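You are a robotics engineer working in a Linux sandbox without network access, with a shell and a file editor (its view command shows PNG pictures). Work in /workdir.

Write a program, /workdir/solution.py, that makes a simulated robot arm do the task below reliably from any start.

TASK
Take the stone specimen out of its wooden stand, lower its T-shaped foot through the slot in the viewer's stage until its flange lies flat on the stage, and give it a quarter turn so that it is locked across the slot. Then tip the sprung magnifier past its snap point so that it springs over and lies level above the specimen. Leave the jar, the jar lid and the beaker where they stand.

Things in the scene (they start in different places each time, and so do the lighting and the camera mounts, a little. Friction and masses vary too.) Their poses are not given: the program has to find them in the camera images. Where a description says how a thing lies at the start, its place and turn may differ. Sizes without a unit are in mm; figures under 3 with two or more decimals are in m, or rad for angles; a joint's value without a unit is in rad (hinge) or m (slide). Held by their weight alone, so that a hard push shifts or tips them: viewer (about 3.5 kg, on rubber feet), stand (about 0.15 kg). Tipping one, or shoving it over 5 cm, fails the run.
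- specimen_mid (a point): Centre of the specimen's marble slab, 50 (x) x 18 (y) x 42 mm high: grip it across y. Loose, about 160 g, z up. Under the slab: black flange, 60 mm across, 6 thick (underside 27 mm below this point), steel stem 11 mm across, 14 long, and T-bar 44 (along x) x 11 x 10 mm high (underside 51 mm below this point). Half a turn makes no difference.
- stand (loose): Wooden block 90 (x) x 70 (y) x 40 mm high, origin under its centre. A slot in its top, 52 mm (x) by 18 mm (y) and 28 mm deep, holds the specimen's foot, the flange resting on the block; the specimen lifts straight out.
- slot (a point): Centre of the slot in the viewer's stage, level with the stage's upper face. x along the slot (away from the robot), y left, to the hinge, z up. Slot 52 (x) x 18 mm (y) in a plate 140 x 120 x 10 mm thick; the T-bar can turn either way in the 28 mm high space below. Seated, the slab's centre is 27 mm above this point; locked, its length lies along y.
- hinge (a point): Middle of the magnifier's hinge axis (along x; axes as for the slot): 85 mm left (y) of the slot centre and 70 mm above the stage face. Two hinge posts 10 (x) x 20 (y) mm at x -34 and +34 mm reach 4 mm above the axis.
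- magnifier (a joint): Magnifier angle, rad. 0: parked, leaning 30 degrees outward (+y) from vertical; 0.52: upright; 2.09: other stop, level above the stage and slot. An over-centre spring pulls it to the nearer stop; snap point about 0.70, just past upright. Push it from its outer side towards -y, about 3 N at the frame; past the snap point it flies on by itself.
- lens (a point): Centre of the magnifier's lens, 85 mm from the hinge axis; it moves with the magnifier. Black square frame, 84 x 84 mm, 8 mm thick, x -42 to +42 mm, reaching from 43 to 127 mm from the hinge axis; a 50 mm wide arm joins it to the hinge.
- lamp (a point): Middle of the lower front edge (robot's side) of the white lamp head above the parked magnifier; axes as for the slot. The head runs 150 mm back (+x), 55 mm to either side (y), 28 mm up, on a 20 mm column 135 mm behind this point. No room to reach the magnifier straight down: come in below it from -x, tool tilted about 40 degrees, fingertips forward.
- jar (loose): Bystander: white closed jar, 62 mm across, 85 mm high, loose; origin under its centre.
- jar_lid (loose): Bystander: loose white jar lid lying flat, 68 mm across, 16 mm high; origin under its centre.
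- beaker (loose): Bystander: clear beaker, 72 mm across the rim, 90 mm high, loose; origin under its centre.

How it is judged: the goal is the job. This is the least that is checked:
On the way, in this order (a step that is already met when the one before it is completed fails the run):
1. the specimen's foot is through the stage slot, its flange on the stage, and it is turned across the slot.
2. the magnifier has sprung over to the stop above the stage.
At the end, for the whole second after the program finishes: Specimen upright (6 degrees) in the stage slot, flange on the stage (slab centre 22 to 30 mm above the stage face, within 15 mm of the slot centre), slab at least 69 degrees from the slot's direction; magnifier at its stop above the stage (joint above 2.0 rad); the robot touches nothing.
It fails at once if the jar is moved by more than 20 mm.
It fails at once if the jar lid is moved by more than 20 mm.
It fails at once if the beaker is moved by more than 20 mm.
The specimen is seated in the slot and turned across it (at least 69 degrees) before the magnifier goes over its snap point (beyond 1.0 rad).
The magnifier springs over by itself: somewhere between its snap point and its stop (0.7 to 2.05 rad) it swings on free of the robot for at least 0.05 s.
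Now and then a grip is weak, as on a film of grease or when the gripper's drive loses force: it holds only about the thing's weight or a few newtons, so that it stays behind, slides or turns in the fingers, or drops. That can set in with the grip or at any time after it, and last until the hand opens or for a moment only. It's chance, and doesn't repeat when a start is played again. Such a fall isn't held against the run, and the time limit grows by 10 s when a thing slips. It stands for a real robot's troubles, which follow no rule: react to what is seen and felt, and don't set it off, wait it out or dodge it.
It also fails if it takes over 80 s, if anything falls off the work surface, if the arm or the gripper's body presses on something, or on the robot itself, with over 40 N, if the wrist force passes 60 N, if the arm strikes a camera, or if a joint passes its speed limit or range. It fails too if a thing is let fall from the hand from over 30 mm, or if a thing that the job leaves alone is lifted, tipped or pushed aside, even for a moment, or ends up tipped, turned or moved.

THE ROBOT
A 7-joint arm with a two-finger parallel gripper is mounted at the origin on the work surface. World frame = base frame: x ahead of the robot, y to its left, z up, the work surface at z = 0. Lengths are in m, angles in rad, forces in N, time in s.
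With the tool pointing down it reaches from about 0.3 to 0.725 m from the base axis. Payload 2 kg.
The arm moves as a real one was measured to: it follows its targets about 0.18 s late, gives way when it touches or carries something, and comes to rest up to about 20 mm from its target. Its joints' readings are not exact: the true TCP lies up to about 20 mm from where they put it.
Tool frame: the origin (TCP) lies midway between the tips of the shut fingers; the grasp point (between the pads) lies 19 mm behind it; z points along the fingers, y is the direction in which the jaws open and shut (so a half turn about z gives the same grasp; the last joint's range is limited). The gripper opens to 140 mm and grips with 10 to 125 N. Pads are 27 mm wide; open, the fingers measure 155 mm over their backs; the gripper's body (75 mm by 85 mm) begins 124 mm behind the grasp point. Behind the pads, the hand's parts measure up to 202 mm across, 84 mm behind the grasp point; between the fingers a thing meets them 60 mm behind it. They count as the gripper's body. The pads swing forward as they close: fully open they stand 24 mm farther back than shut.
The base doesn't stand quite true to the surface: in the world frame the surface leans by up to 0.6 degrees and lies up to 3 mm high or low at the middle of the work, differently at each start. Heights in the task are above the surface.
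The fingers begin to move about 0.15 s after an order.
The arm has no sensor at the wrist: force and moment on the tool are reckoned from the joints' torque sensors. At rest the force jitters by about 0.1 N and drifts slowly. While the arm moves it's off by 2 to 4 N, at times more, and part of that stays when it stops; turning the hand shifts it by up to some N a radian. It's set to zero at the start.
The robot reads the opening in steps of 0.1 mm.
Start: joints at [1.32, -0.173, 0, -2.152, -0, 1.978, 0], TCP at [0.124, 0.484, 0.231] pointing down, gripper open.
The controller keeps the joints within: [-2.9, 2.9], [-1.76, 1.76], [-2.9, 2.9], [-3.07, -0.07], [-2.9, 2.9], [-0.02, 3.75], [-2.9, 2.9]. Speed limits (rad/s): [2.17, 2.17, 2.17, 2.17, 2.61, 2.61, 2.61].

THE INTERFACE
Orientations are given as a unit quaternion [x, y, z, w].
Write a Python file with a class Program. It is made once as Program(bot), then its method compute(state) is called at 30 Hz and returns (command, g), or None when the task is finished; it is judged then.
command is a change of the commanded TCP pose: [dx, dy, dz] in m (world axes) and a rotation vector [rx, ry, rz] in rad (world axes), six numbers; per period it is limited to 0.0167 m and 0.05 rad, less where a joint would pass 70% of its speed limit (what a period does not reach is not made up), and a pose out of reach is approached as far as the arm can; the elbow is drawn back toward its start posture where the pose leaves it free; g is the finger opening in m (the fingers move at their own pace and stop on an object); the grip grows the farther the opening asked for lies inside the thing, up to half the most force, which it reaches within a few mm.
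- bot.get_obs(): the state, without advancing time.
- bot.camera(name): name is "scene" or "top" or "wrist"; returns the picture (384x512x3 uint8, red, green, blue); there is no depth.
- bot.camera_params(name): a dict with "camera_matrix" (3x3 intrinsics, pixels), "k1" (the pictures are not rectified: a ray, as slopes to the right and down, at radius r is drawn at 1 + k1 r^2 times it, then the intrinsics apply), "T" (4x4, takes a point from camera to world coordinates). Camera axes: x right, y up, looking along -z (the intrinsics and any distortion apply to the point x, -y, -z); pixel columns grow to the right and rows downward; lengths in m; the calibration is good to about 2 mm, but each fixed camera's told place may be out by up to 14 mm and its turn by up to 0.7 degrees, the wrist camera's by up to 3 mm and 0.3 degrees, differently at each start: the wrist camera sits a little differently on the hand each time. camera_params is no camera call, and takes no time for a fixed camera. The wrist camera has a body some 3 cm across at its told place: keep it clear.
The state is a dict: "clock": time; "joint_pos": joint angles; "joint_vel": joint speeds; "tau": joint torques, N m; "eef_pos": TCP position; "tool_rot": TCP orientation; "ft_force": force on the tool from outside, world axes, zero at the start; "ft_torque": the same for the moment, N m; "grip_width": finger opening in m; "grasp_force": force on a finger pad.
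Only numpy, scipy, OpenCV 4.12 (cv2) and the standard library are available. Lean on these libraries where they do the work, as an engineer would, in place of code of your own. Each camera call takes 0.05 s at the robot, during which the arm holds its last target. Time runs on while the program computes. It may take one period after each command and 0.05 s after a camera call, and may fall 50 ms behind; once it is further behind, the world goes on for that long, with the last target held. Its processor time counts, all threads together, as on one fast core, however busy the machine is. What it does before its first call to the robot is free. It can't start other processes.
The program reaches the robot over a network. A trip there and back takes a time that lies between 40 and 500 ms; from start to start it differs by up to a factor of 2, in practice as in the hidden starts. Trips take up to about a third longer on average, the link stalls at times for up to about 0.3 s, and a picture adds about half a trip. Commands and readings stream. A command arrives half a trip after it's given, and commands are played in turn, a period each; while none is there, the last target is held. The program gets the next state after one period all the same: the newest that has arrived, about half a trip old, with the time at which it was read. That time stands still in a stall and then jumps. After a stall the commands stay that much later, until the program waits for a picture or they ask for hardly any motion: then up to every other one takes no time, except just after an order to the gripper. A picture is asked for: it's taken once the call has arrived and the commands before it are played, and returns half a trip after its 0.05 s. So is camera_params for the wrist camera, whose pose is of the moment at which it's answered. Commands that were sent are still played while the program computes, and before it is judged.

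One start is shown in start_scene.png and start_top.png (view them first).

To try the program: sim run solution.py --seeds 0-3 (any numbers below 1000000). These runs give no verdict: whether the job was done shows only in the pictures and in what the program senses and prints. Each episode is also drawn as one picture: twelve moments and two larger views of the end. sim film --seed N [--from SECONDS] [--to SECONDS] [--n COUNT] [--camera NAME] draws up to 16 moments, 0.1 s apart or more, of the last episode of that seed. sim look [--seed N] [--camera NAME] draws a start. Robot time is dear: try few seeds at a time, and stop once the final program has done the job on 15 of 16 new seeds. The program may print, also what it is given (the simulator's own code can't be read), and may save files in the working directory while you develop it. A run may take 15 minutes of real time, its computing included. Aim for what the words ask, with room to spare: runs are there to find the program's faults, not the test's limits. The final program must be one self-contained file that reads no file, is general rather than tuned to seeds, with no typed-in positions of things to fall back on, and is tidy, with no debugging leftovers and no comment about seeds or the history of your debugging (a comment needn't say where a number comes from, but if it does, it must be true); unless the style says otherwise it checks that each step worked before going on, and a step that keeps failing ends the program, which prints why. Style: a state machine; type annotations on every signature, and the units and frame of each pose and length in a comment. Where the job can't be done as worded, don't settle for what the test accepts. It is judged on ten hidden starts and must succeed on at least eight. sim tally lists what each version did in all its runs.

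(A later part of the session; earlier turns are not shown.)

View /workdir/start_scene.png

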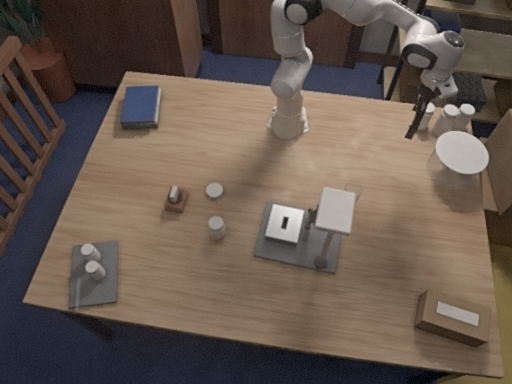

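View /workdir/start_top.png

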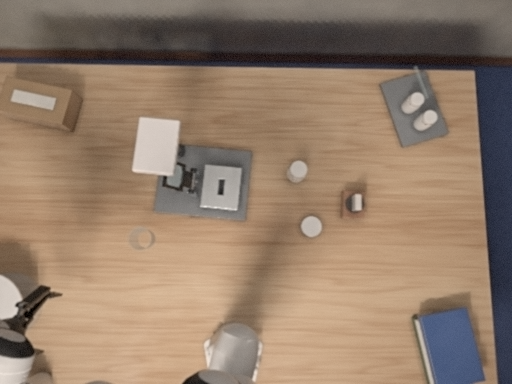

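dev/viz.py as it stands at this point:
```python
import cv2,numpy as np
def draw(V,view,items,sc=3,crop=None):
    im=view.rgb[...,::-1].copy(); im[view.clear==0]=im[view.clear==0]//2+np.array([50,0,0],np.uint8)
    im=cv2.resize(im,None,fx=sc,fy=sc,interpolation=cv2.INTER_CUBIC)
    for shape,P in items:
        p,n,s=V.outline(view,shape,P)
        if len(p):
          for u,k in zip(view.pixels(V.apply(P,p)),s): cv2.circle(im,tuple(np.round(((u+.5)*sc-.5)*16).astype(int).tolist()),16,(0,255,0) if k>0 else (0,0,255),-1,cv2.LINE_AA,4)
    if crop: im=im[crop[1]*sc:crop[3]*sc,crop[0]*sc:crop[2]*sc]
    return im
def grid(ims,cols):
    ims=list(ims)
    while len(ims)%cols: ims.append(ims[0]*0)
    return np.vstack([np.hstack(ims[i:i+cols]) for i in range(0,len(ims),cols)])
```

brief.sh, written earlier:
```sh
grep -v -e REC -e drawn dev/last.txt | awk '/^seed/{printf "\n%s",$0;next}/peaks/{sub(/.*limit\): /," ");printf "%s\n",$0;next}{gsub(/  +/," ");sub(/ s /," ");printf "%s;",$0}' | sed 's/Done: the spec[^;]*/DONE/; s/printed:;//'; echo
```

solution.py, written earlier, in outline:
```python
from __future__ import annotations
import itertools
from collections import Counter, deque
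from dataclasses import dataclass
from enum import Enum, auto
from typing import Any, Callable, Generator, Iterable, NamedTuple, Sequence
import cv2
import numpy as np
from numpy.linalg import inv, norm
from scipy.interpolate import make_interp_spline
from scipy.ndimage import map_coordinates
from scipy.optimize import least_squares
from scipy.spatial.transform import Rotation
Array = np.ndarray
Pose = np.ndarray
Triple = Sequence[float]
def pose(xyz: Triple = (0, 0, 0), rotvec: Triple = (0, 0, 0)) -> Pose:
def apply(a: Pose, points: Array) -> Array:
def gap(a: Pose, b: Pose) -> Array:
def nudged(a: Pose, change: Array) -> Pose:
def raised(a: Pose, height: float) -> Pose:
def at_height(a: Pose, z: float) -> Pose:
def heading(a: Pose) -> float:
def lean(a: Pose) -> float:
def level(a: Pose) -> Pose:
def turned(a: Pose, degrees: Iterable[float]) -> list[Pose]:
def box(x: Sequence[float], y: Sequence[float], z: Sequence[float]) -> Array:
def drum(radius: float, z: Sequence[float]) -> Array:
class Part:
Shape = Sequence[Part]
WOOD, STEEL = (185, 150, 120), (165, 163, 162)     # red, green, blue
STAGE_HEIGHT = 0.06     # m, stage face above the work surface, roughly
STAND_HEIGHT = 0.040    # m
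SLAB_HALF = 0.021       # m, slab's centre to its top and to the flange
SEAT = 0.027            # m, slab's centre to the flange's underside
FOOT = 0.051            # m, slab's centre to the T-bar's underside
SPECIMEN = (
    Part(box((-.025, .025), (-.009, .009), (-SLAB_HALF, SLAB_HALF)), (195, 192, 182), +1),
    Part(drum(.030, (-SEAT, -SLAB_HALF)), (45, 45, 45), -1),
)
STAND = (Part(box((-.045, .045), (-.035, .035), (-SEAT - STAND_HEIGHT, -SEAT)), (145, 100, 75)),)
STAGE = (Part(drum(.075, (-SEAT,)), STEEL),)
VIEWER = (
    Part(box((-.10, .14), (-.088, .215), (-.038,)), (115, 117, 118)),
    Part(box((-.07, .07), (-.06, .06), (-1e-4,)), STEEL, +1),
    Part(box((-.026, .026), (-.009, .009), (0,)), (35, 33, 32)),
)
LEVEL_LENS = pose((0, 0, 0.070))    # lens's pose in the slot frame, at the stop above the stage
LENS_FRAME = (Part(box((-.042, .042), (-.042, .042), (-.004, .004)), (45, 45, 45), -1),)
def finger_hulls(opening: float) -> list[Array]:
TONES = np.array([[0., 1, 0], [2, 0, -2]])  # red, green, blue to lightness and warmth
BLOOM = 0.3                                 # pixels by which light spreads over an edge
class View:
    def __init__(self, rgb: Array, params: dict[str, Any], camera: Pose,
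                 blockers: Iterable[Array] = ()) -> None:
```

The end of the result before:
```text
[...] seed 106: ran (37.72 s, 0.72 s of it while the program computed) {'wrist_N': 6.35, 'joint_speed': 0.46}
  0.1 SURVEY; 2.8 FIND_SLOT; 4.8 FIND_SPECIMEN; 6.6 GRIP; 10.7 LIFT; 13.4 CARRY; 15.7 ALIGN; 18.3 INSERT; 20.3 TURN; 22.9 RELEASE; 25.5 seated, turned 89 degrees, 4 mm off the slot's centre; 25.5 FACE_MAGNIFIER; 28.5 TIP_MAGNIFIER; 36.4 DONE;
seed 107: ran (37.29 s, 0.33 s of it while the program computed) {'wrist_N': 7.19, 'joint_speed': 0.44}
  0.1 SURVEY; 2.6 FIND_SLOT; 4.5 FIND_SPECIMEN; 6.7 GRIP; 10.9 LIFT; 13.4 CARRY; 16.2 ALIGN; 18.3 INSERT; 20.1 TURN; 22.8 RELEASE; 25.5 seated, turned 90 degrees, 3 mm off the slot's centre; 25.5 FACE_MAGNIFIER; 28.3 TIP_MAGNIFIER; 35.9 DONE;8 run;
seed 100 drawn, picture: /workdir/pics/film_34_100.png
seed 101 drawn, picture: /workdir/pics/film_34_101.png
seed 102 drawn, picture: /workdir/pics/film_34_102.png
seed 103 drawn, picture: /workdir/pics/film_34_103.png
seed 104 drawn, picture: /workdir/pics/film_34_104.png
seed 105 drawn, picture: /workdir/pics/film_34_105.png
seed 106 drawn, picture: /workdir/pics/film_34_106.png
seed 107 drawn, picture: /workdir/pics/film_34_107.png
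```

```bash
cd /workdir; sim run solution.py --seeds 108-115 > dev/last.txt 2>&1; cp dev/last.txt dev/final2.txt; sh dev/brief.sh
cat > dev/ends.py <<'E'
import re,subprocess,cv2,numpy as np,sys
sys.path.insert(0,'dev');import viz
for k in(1,2):
    ims=[]
    for s,f in re.findall(r'seed (\d+) drawn, picture: (\S+)',open(f'dev/final{k}.txt').read()):
        a=cv2.imread(f);w=a[675:,:600];t=cv2.resize(a[675:,600:],(512,384),interpolation=cv2.INTER_AREA)
        o=subprocess.run(['sim','look','--seed',s,'--camera','top'],capture_output=True,text=True).stdout.split()[-1];b=cv2.imread(o)
        g=lambda x:cv2.cvtColor(x,cv2.COLOR_BGR2GRAY)
        d=cv2.merge([g(t),g(t),g(b)])[70:290,90:430]
        im=np.hstack([cv2.resize(w[100:340,170:450],(420,360)),cv2.resize(d,(556,360),interpolation=cv2.INTER_CUBIC)]);cv2.putText(im,s,(5,25),0,.8,(255,0,0),2);ims.append(im)
    cv2.imwrite(f'dev/ends{k}.png',viz.grid(ims,2))
E
python3 dev/ends.py
```

View /workdir/dev/ends1.png

View /workdir/dev/ends2.png

```text

seed 108: ran (37.14 s, 0.33 s of it while the program computed) {'wrist_N': 6.95, 'joint_speed': 0.49}
  0.1 SURVEY; 2.7 FIND_SLOT; 4.5 FIND_SPECIMEN; 7.0 GRIP; 11.3 LIFT; 13.7 CARRY; 16.4 ALIGN; 18.7 INSERT; 20.5 TURN; 23.2 RELEASE; 25.4 seated, turned 90 degrees, 3 mm off the slot's centre; 25.4 FACE_MAGNIFIER; 28.1 TIP_MAGNIFIER; 35.8 DONE;
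seed 109: ran (44.6 s, 0.4 s of it while the program computed) {'wrist_N': 8.5, 'joint_speed': 0.71}
  0.1 SURVEY; 2.8 FIND_SLOT; 4.3 FIND_SPECIMEN; 6.7 GRIP; 10.8 LIFT; 14.7 the grip is weak; 14.7 GRIP; 18.4 LIFT; 20.9 CARRY; 23.2 ALIGN; 25.7 INSERT; 27.6 TURN; 30.2 RELEASE; 32.5 seated, turned 91 degrees, 3 mm off the slot's centre; 32.5 FACE_MAGNIFIER; 35.3 TIP_MAGNIFIER; 43.3 DONE;
seed 110: ran (38.59 s, 0.33 s of it while the program computed) {'wrist_N': 6.01, 'joint_speed': 0.45}
  0.1 SURVEY; 2.6 FIND_SLOT; 4.6 FIND_SPECIMEN; 6.4 GRIP; 11.3 LIFT; 14.0 CARRY; 16.2 ALIGN; 19.1 INSERT; 20.9 TURN; 23.6 RELEASE; 25.8 seated, turned 90 degrees, 3 mm off the slot's centre; 25.8 FACE_MAGNIFIER; 29.2 TIP_MAGNIFIER; 37.2 DONE;
seed 111: ran (37.88 s, 0.35 s of it while the program computed) {'wrist_N': 6.94, 'joint_speed': 0.48}
  0.1 SURVEY; 2.8 FIND_SLOT; 4.5 FIND_SPECIMEN; 6.5 GRIP; 10.8 LIFT; 13.4 CARRY; 15.6 ALIGN; 18.6 INSERT; 20.6 TURN; 23.2 RELEASE; 25.7 seated, turned 88 degrees, 4 mm off the slot's centre; 25.7 FACE_MAGNIFIER; 28.6 TIP_MAGNIFIER; 36.5 DONE;
seed 112: ran (38.33 s, 0.34 s of it while the program computed) {'wrist_N': 6.1, 'joint_speed': 0.68}
  0.1 SURVEY; 2.3 FIND_SLOT; 4.2 FIND_SPECIMEN; 6.2 GRIP; 10.9 LIFT; 13.4 CARRY; 15.7 ALIGN; 18.8 INSERT; 20.6 TURN; 23.3 RELEASE; 25.8 seated, turned 90 degrees, 3 mm off the slot's centre; 25.8 FACE_MAGNIFIER; 28.6 TIP_MAGNIFIER; 37.0 DONE;
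seed 113: ran (38.63 s, 0.35 s of it while the program computed) {'wrist_N': 5.49, 'joint_speed': 0.51}
  0.1 SURVEY; 2.5 FIND_SLOT; 4.5 FIND_SPECIMEN; 6.8 GRIP; 11.8 LIFT; 14.5 CARRY; 17.0 ALIGN; 19.4 INSERT; 21.3 TURN; 24.0 RELEASE; 26.4 seated, turned 88 degrees, 6 mm off the slot's centre; 26.4 FACE_MAGNIFIER; 29.3 TIP_MAGNIFIER; 37.2 DONE;
seed 114: ran (38.69 s, 0.33 s of it while the program computed) {'wrist_N': 6.05, 'joint_speed': 0.45}
  0.1 SURVEY; 2.5 FIND_SLOT; 4.1 FIND_SPECIMEN; 6.0 GRIP; 11.1 LIFT; 13.6 CARRY; 15.7 ALIGN; 18.7 INSERT; 20.8 TURN; 23.4 RELEASE; 26.1 seated, turned 89 degrees, 3 mm off the slot's centre; 26.1 FACE_MAGNIFIER; 29.1 TIP_MAGNIFIER; 37.3 DONE;
seed 115: ran (38.64 s, 0.53 s of it while the program computed) {'wrist_N': 6.88, 'joint_speed': 0.46}
  0.1 SURVEY; 2.3 FIND_SLOT; 4.1 FIND_SPECIMEN; 6.8 GRIP; 11.3 LIFT; 13.9 CARRY; 16.7 ALIGN; 19.3 INSERT; 21.2 TURN; 23.8 RELEASE; 26.5 seated, turned 91 degrees, 6 mm off the slot's centre; 26.5 FACE_MAGNIFIER; 29.5 TIP_MAGNIFIER; 37.3 DONE;8 run;
```

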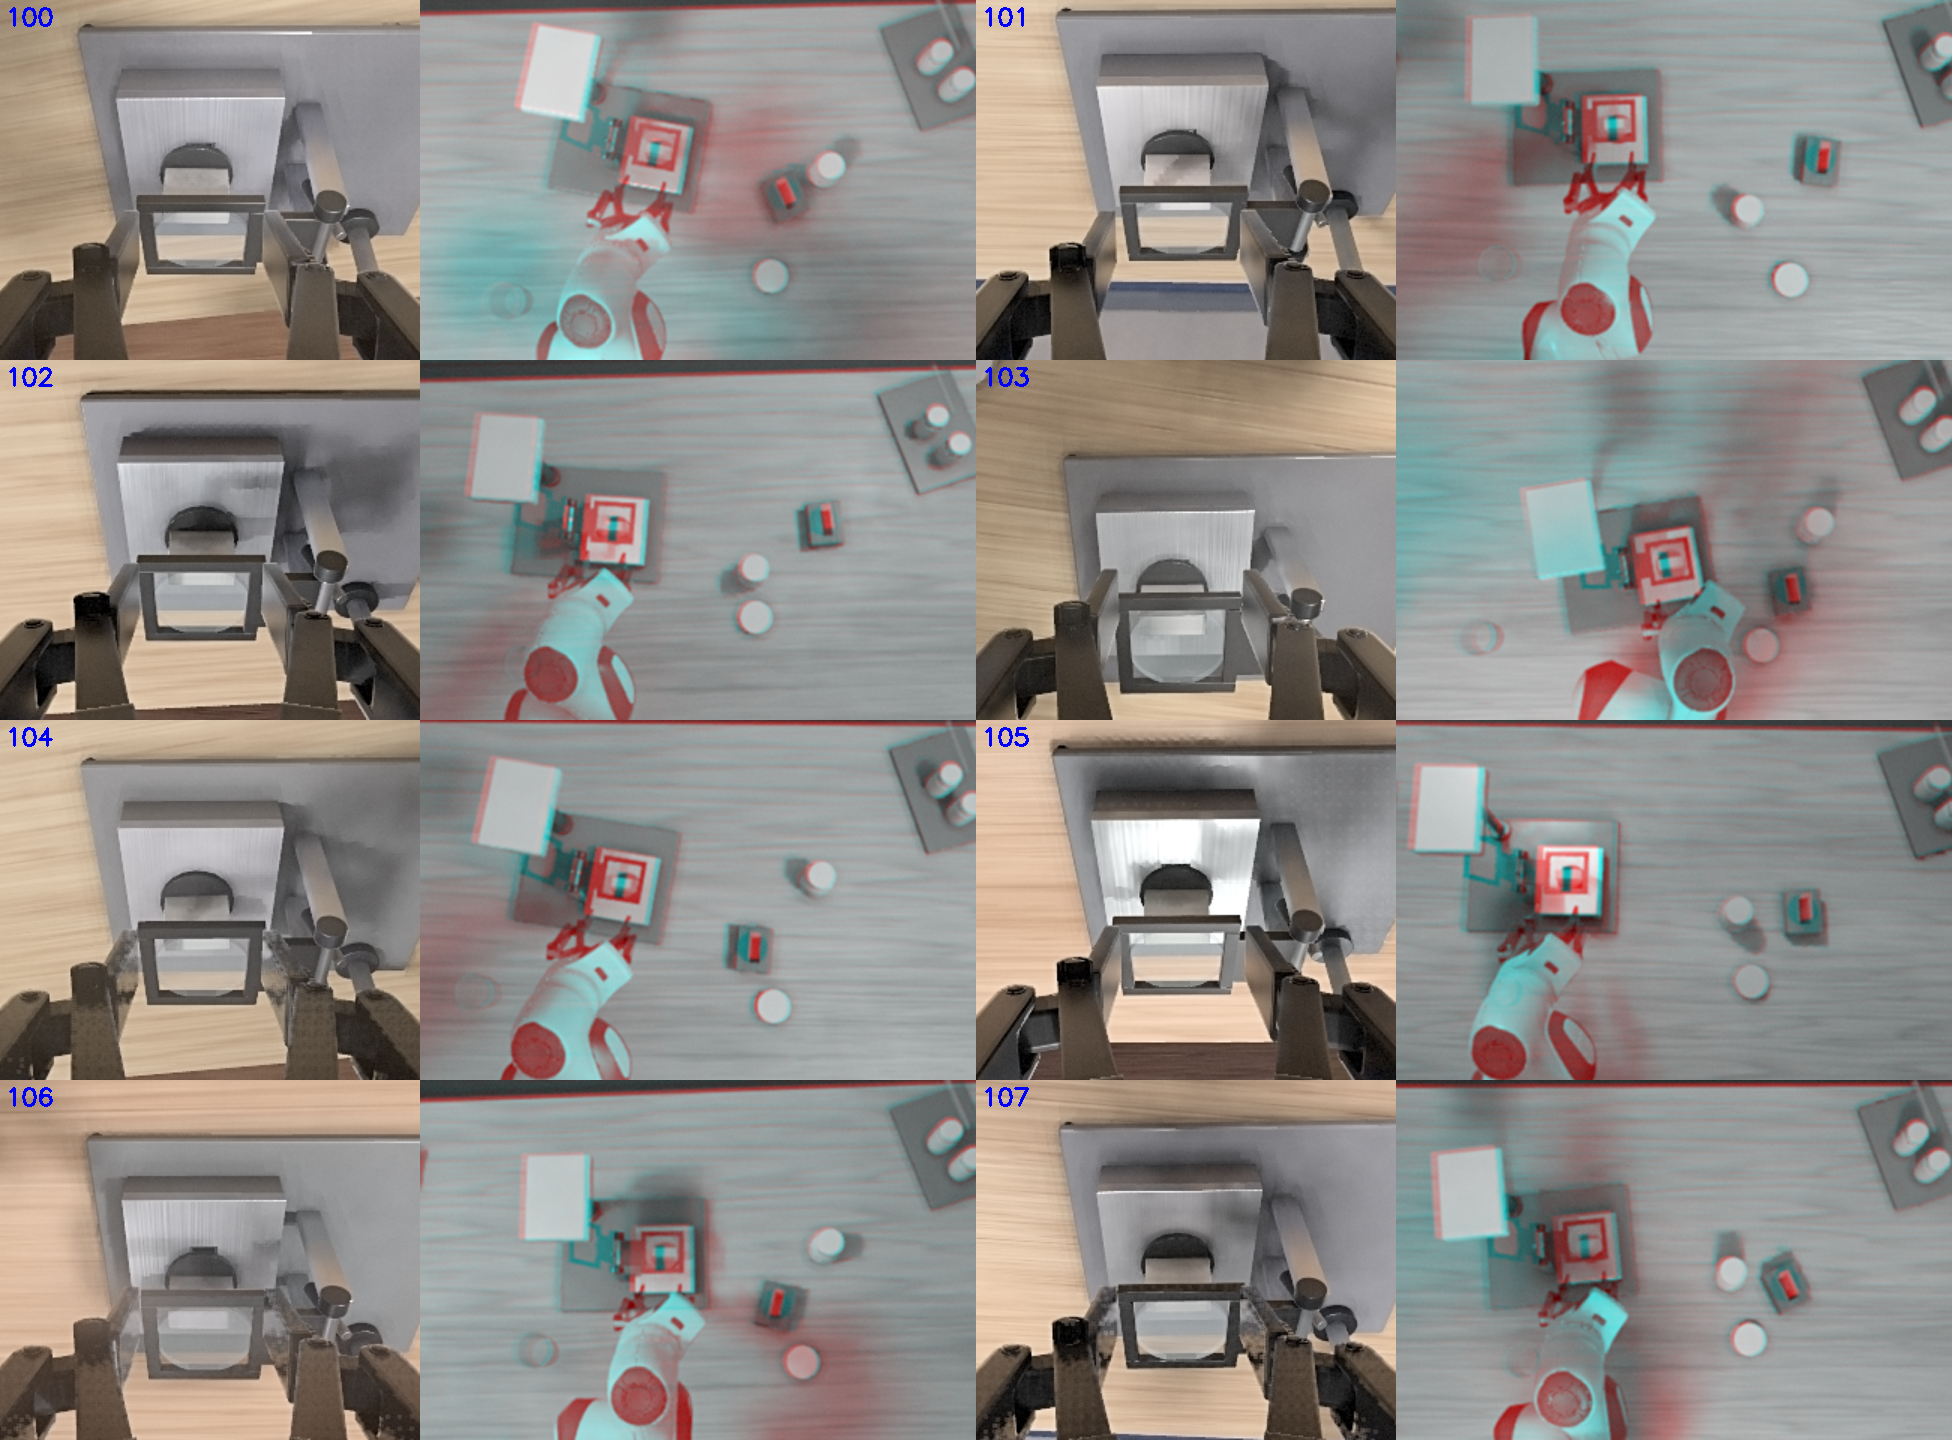

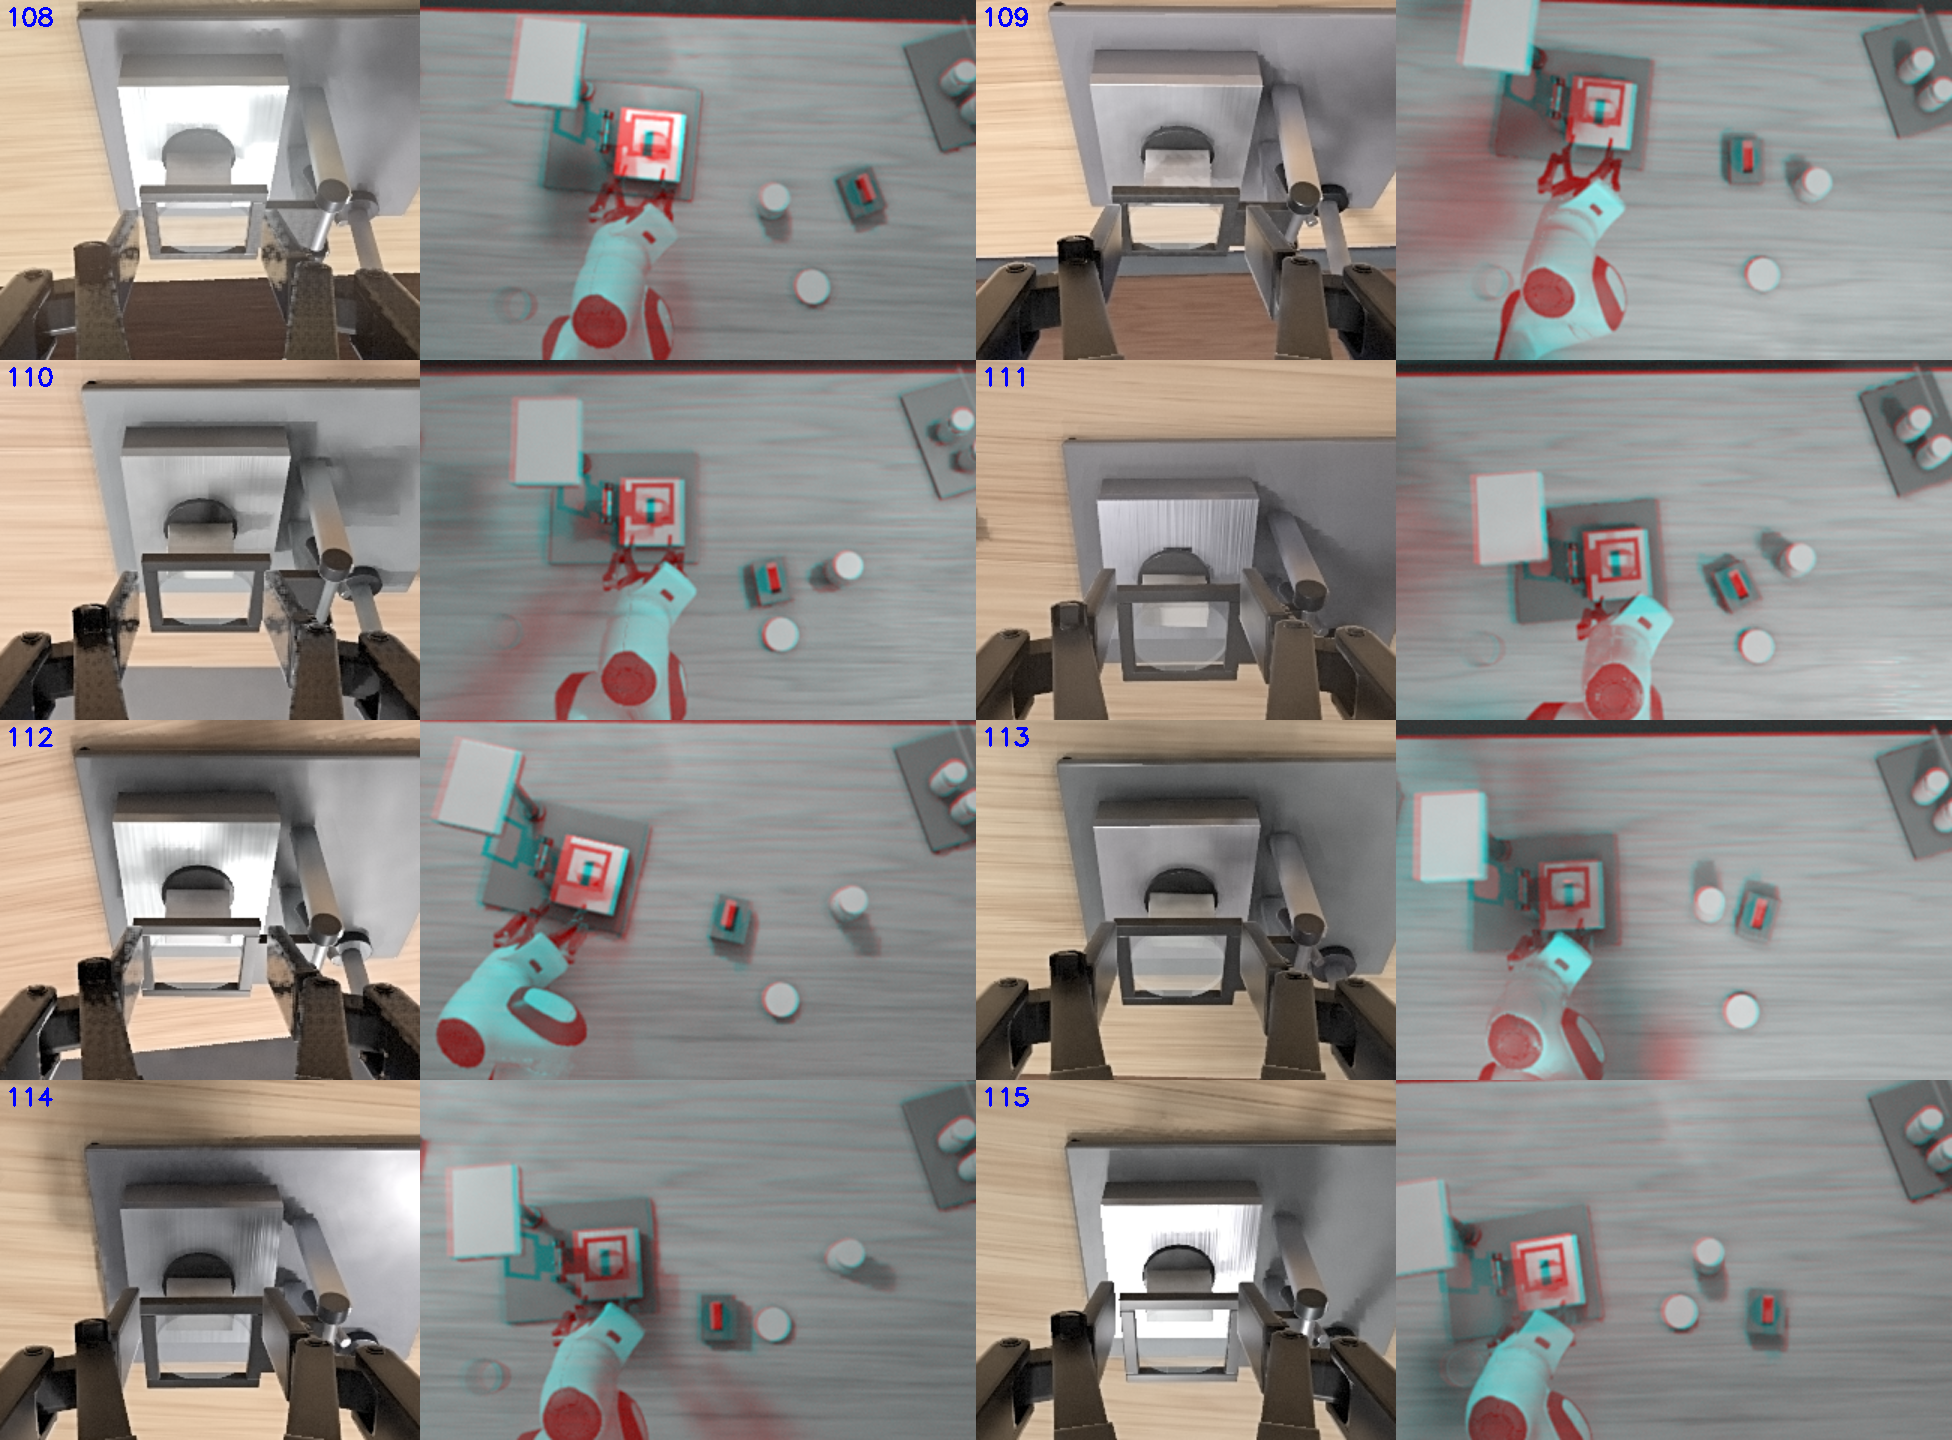

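```bash
cd /workdir; python3 - <<'E'
import sys,pickle; sys.path.insert(0,'.')
import solution as V, numpy as np, cv2
np.set_printoptions(precision=1,suppress=True,linewidth=200)
for s in [2,3,4,5,6,10,11,13,16,17,18,19]:
    r=pickle.load(open(f'dev/rec/s{s}.pkl','rb'))
    a=V.View(*r['views'][0][:4]);b=V.View(*r['end'][0],r['end'][0][1]['T'])
    S=[f[4] for f in r['fits'] if f[0]==8][0]
    P=V.fit(V.View(*r['views'][9][:4]),V.VIEWER,S,V.ON_LEVEL).pose
    c=a.pixels(V.apply(r['search'][0][3],np.array([[.057,.155,.265]])))[0].astype(int);sl=np.s_[max(c[1]-45,0):c[1]+25,c[0]-35:c[0]+35]
    w=np.eye(2,3,dtype='f4');_,w=cv2.findTransformECC(a.cool[sl].copy(),b.cool[sl].copy(),w,cv2.MOTION_TRANSLATION)
    print(s,'wrist: stage after-before (mm)',(V.inv(S)@P)[:3,3]*1e3,' top camera: lamp shift (mm)',w[:,2]*2.5)
E
sim tally | tail -25; md5sum solution.py; grep -n -i -e seed -e debug -e "open(" -e pickle solution.py
```

```text
2 wrist: stage after-before (mm) [ 1.7  0.1 -0. ]  top camera: lamp shift (mm) [ 0.1 -0. ]
3 wrist: stage after-before (mm) [-1.1  0.9  1.2]  top camera: lamp shift (mm) [ 0.1 -1. ]
4 wrist: stage after-before (mm) [-1.6  0.4  2.1]  top camera: lamp shift (mm) [-0.5 -0.3]
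5 wrist: stage after-before (mm) [-0.6  2.4 -0.1]  top camera: lamp shift (mm) [-0. -0.]
6 wrist: stage after-before (mm) [-1.2  0.9 -1.7]  top camera: lamp shift (mm) [-0.7  0.2]
10 wrist: stage after-before (mm) [-1.1 -0.1  2.3]  top camera: lamp shift (mm) [-0. -0.]
11 wrist: stage after-before (mm) [0.3 0.1 2.9]  top camera: lamp shift (mm) [ 0.2 -0.2]
13 wrist: stage after-before (mm) [-1.2  2.7  0.8]  top camera: lamp shift (mm) [ 0.  -0.1]
16 wrist: stage after-before (mm) [-0.1  0.2  3.4]  top camera: lamp shift (mm) [ 0.2 -0.1]
17 wrist: stage after-before (mm) [-0.4  4.7  0.8]  top camera: lamp shift (mm) [-0. -0.]
18 wrist: stage after-before (mm) [ 0.5 -0.7  2.2]  top camera: lamp shift (mm) [ 0.1 -0.3]
19 wrist: stage after-before (mm) [-0.7  0.9 -1.5]  top camera: lamp shift (mm) [0.1 0.2]
version 1, dev/p0.py: 1 runs, on seeds 0; peak wrist force 0 N, highest fall 0 mm, largest shift of a thing to be left alone 0 mm
version 2, dev/p1.py: 1 runs, on seeds 0; peak wrist force 2 N, highest fall 0 mm, largest shift of a thing to be left alone 0 mm
version 3, dev/traced.py: 1 runs, on seeds 0; peak wrist force 8 N, highest fall 0 mm, largest shift of a thing to be left alone 0 mm
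version 4, dev/traced.py: 2 runs, on seeds 1-2; peak wrist force 5 N, highest fall 0 mm, largest shift of a thing to be left alone 1 mm
version 5, dev/traced.py: 6 runs, on seeds 2-7; peak wrist force 6 N, highest fall 0 mm, largest shift of a thing to be left alone 0 mm
version 6, dev/traced.py: 10 runs, on seeds 10-19; peak wrist force 6 N, highest fall 0 mm, largest shift of a thing to be left alone 4 mm
version 7, dev/traced.py: 1 runs, on seeds 15; peak wrist force 8 N, highest fall 0 mm, largest shift of a thing to be left alone 7 mm
version 8, dev/traced.py: 1 runs, on seeds 14; peak wrist force 18 N, highest fall 9 mm, largest shift of a thing to be left alone 0 mm
version 9, dev/traced.py: 1 runs, on seeds 14; peak wrist force 16 N, highest fall 8 mm, largest shift of a thing to be left alone 0 mm
version 10, dev/traced.py: 1 runs, on seeds 14; peak wrist force 11 N, highest fall 11 mm, largest shift of a thing to be left alone 0 mm
version 11, dev/traced.py: 1 runs, on seeds 12; peak wrist force 7 N, highest fall 88 mm, largest shift of a thing to be left alone 2 mm
version 12, solution.py as it stands: 16 runs, on seeds 100-115; peak wrist force 8 N, highest fall 0 mm, largest shift of a thing to be left alone 1 mm
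66247cde2c72d9bbe3c1dff0169c81c6  solution.py
```

```bash
cd /workdir; python3 - <<'E'
import sys,pickle; sys.path.insert(0,'.'); sys.path.insert(0,'dev')
import solution as V, numpy as np, cv2, viz
np.set_printoptions(precision=1,suppress=True,linewidth=200)
ims=[]
for s in [15,10,11,13,16,17,18,19]:
    r=pickle.load(open(f'dev/rec/s{s}.pkl','rb'))
    a=V.View(*r['views'][0][:4]);b=V.View(*r['end'][0],r['end'][0][1]['T'])
    ims.append(cv2.resize(cv2.merge([b.cool,b.cool,a.cool]).astype('u1')[100:280,110:420],None,fx=3,fy=3,interpolation=cv2.INTER_CUBIC))
    F=[f for f in r['fits'] if f[1]=='S'];print(s,'slab y in tool after grip (mm) %.1f'%((V.inv(F[2][5])@F[2][4])[1,3]*1e3))
    if s==15: print([(f[0],(f[4][:2,3]*1e3).round(1).tolist()) for f in F if f[4][1,3]<0 and f[3]>.7])
cv2.imwrite('dev/m.png',viz.grid(ims[:4],2))
E
```

View /workdir/dev/m.png

```text
15 slab y in tool after grip (mm) 4.1
[(2, [471.8, -148.8]), (3, [471.7, -149.0]), (4, [469.6, -152.1]), (5, [469.0, -152.5]), (6, [471.1, -152.8]), (7, [468.7, -156.5]), (8, [468.3, -156.0])]
10 slab y in tool after grip (mm) 3.1
11 slab y in tool after grip (mm) -0.3
13 slab y in tool after grip (mm) -0.6
16 slab y in tool after grip (mm) 1.4
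17 slab y in tool after grip (mm) 1.3
18 slab y in tool after grip (mm) 0.6
19 slab y in tool after grip (mm) 2.5
```

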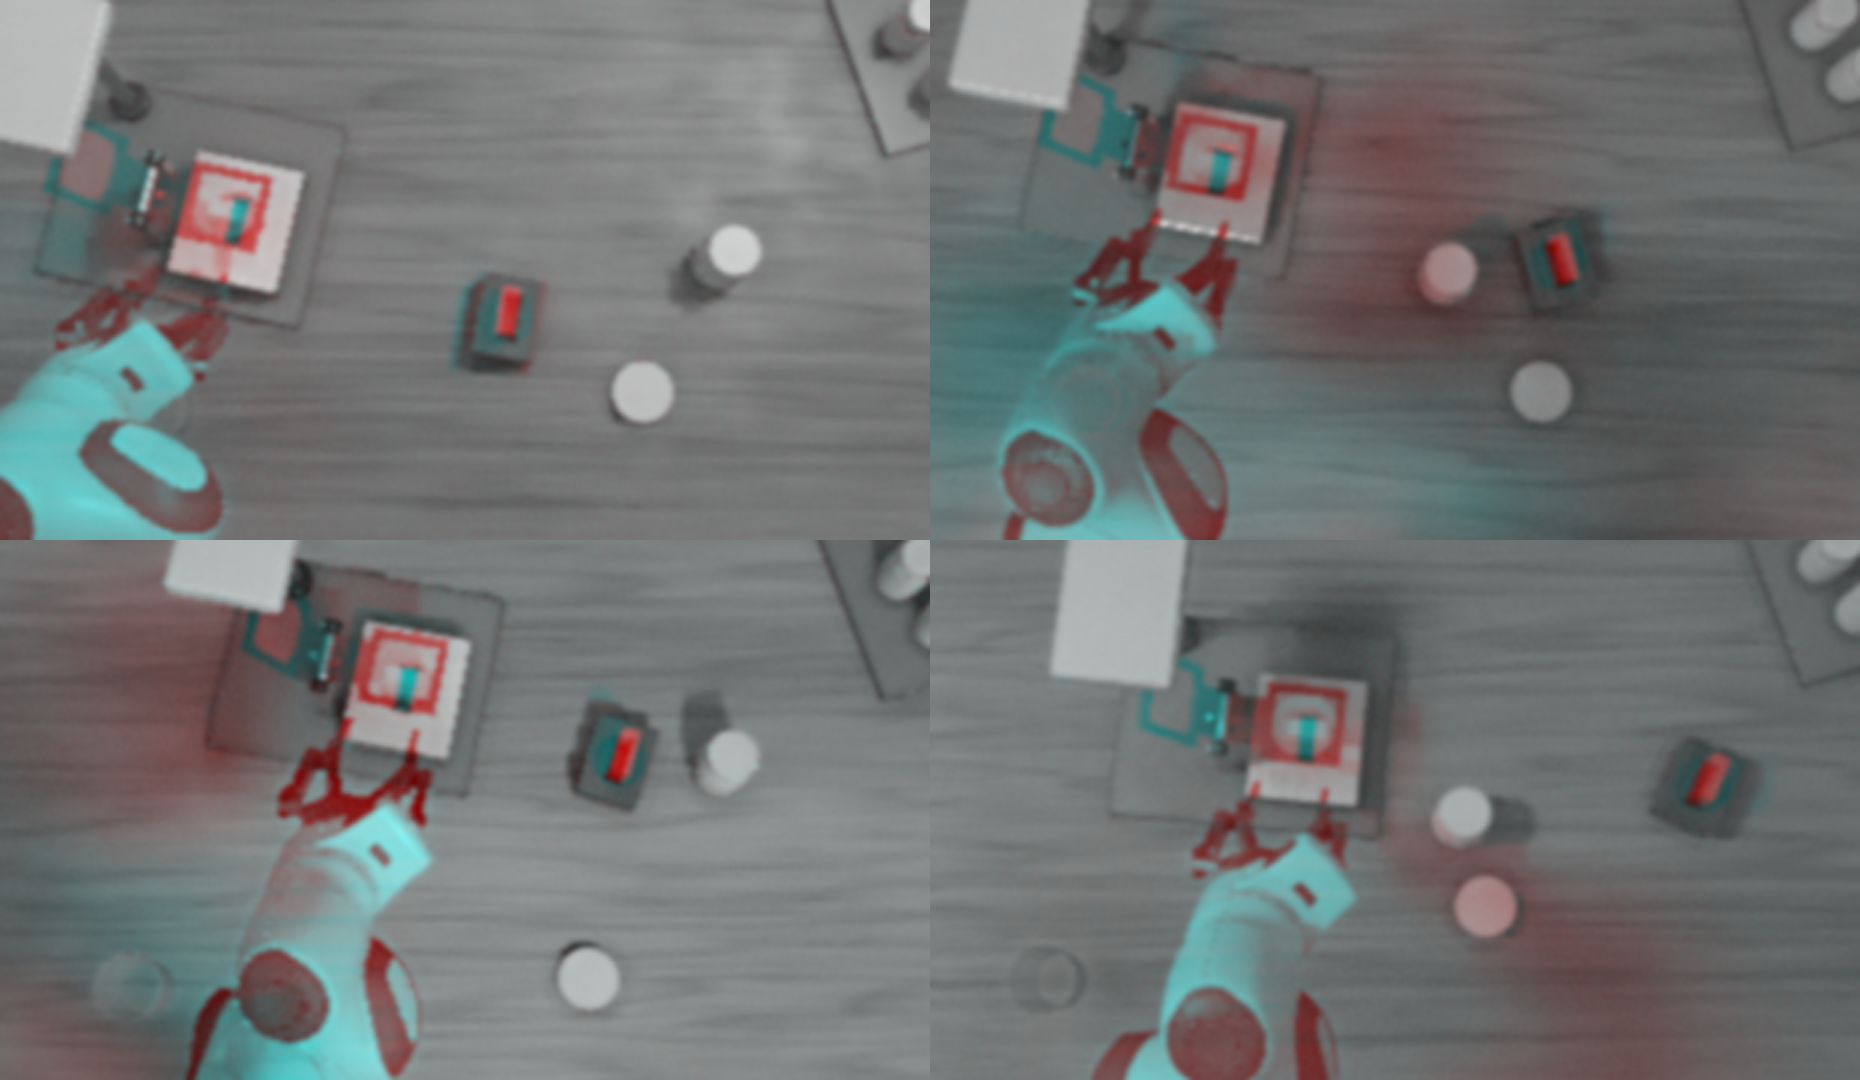

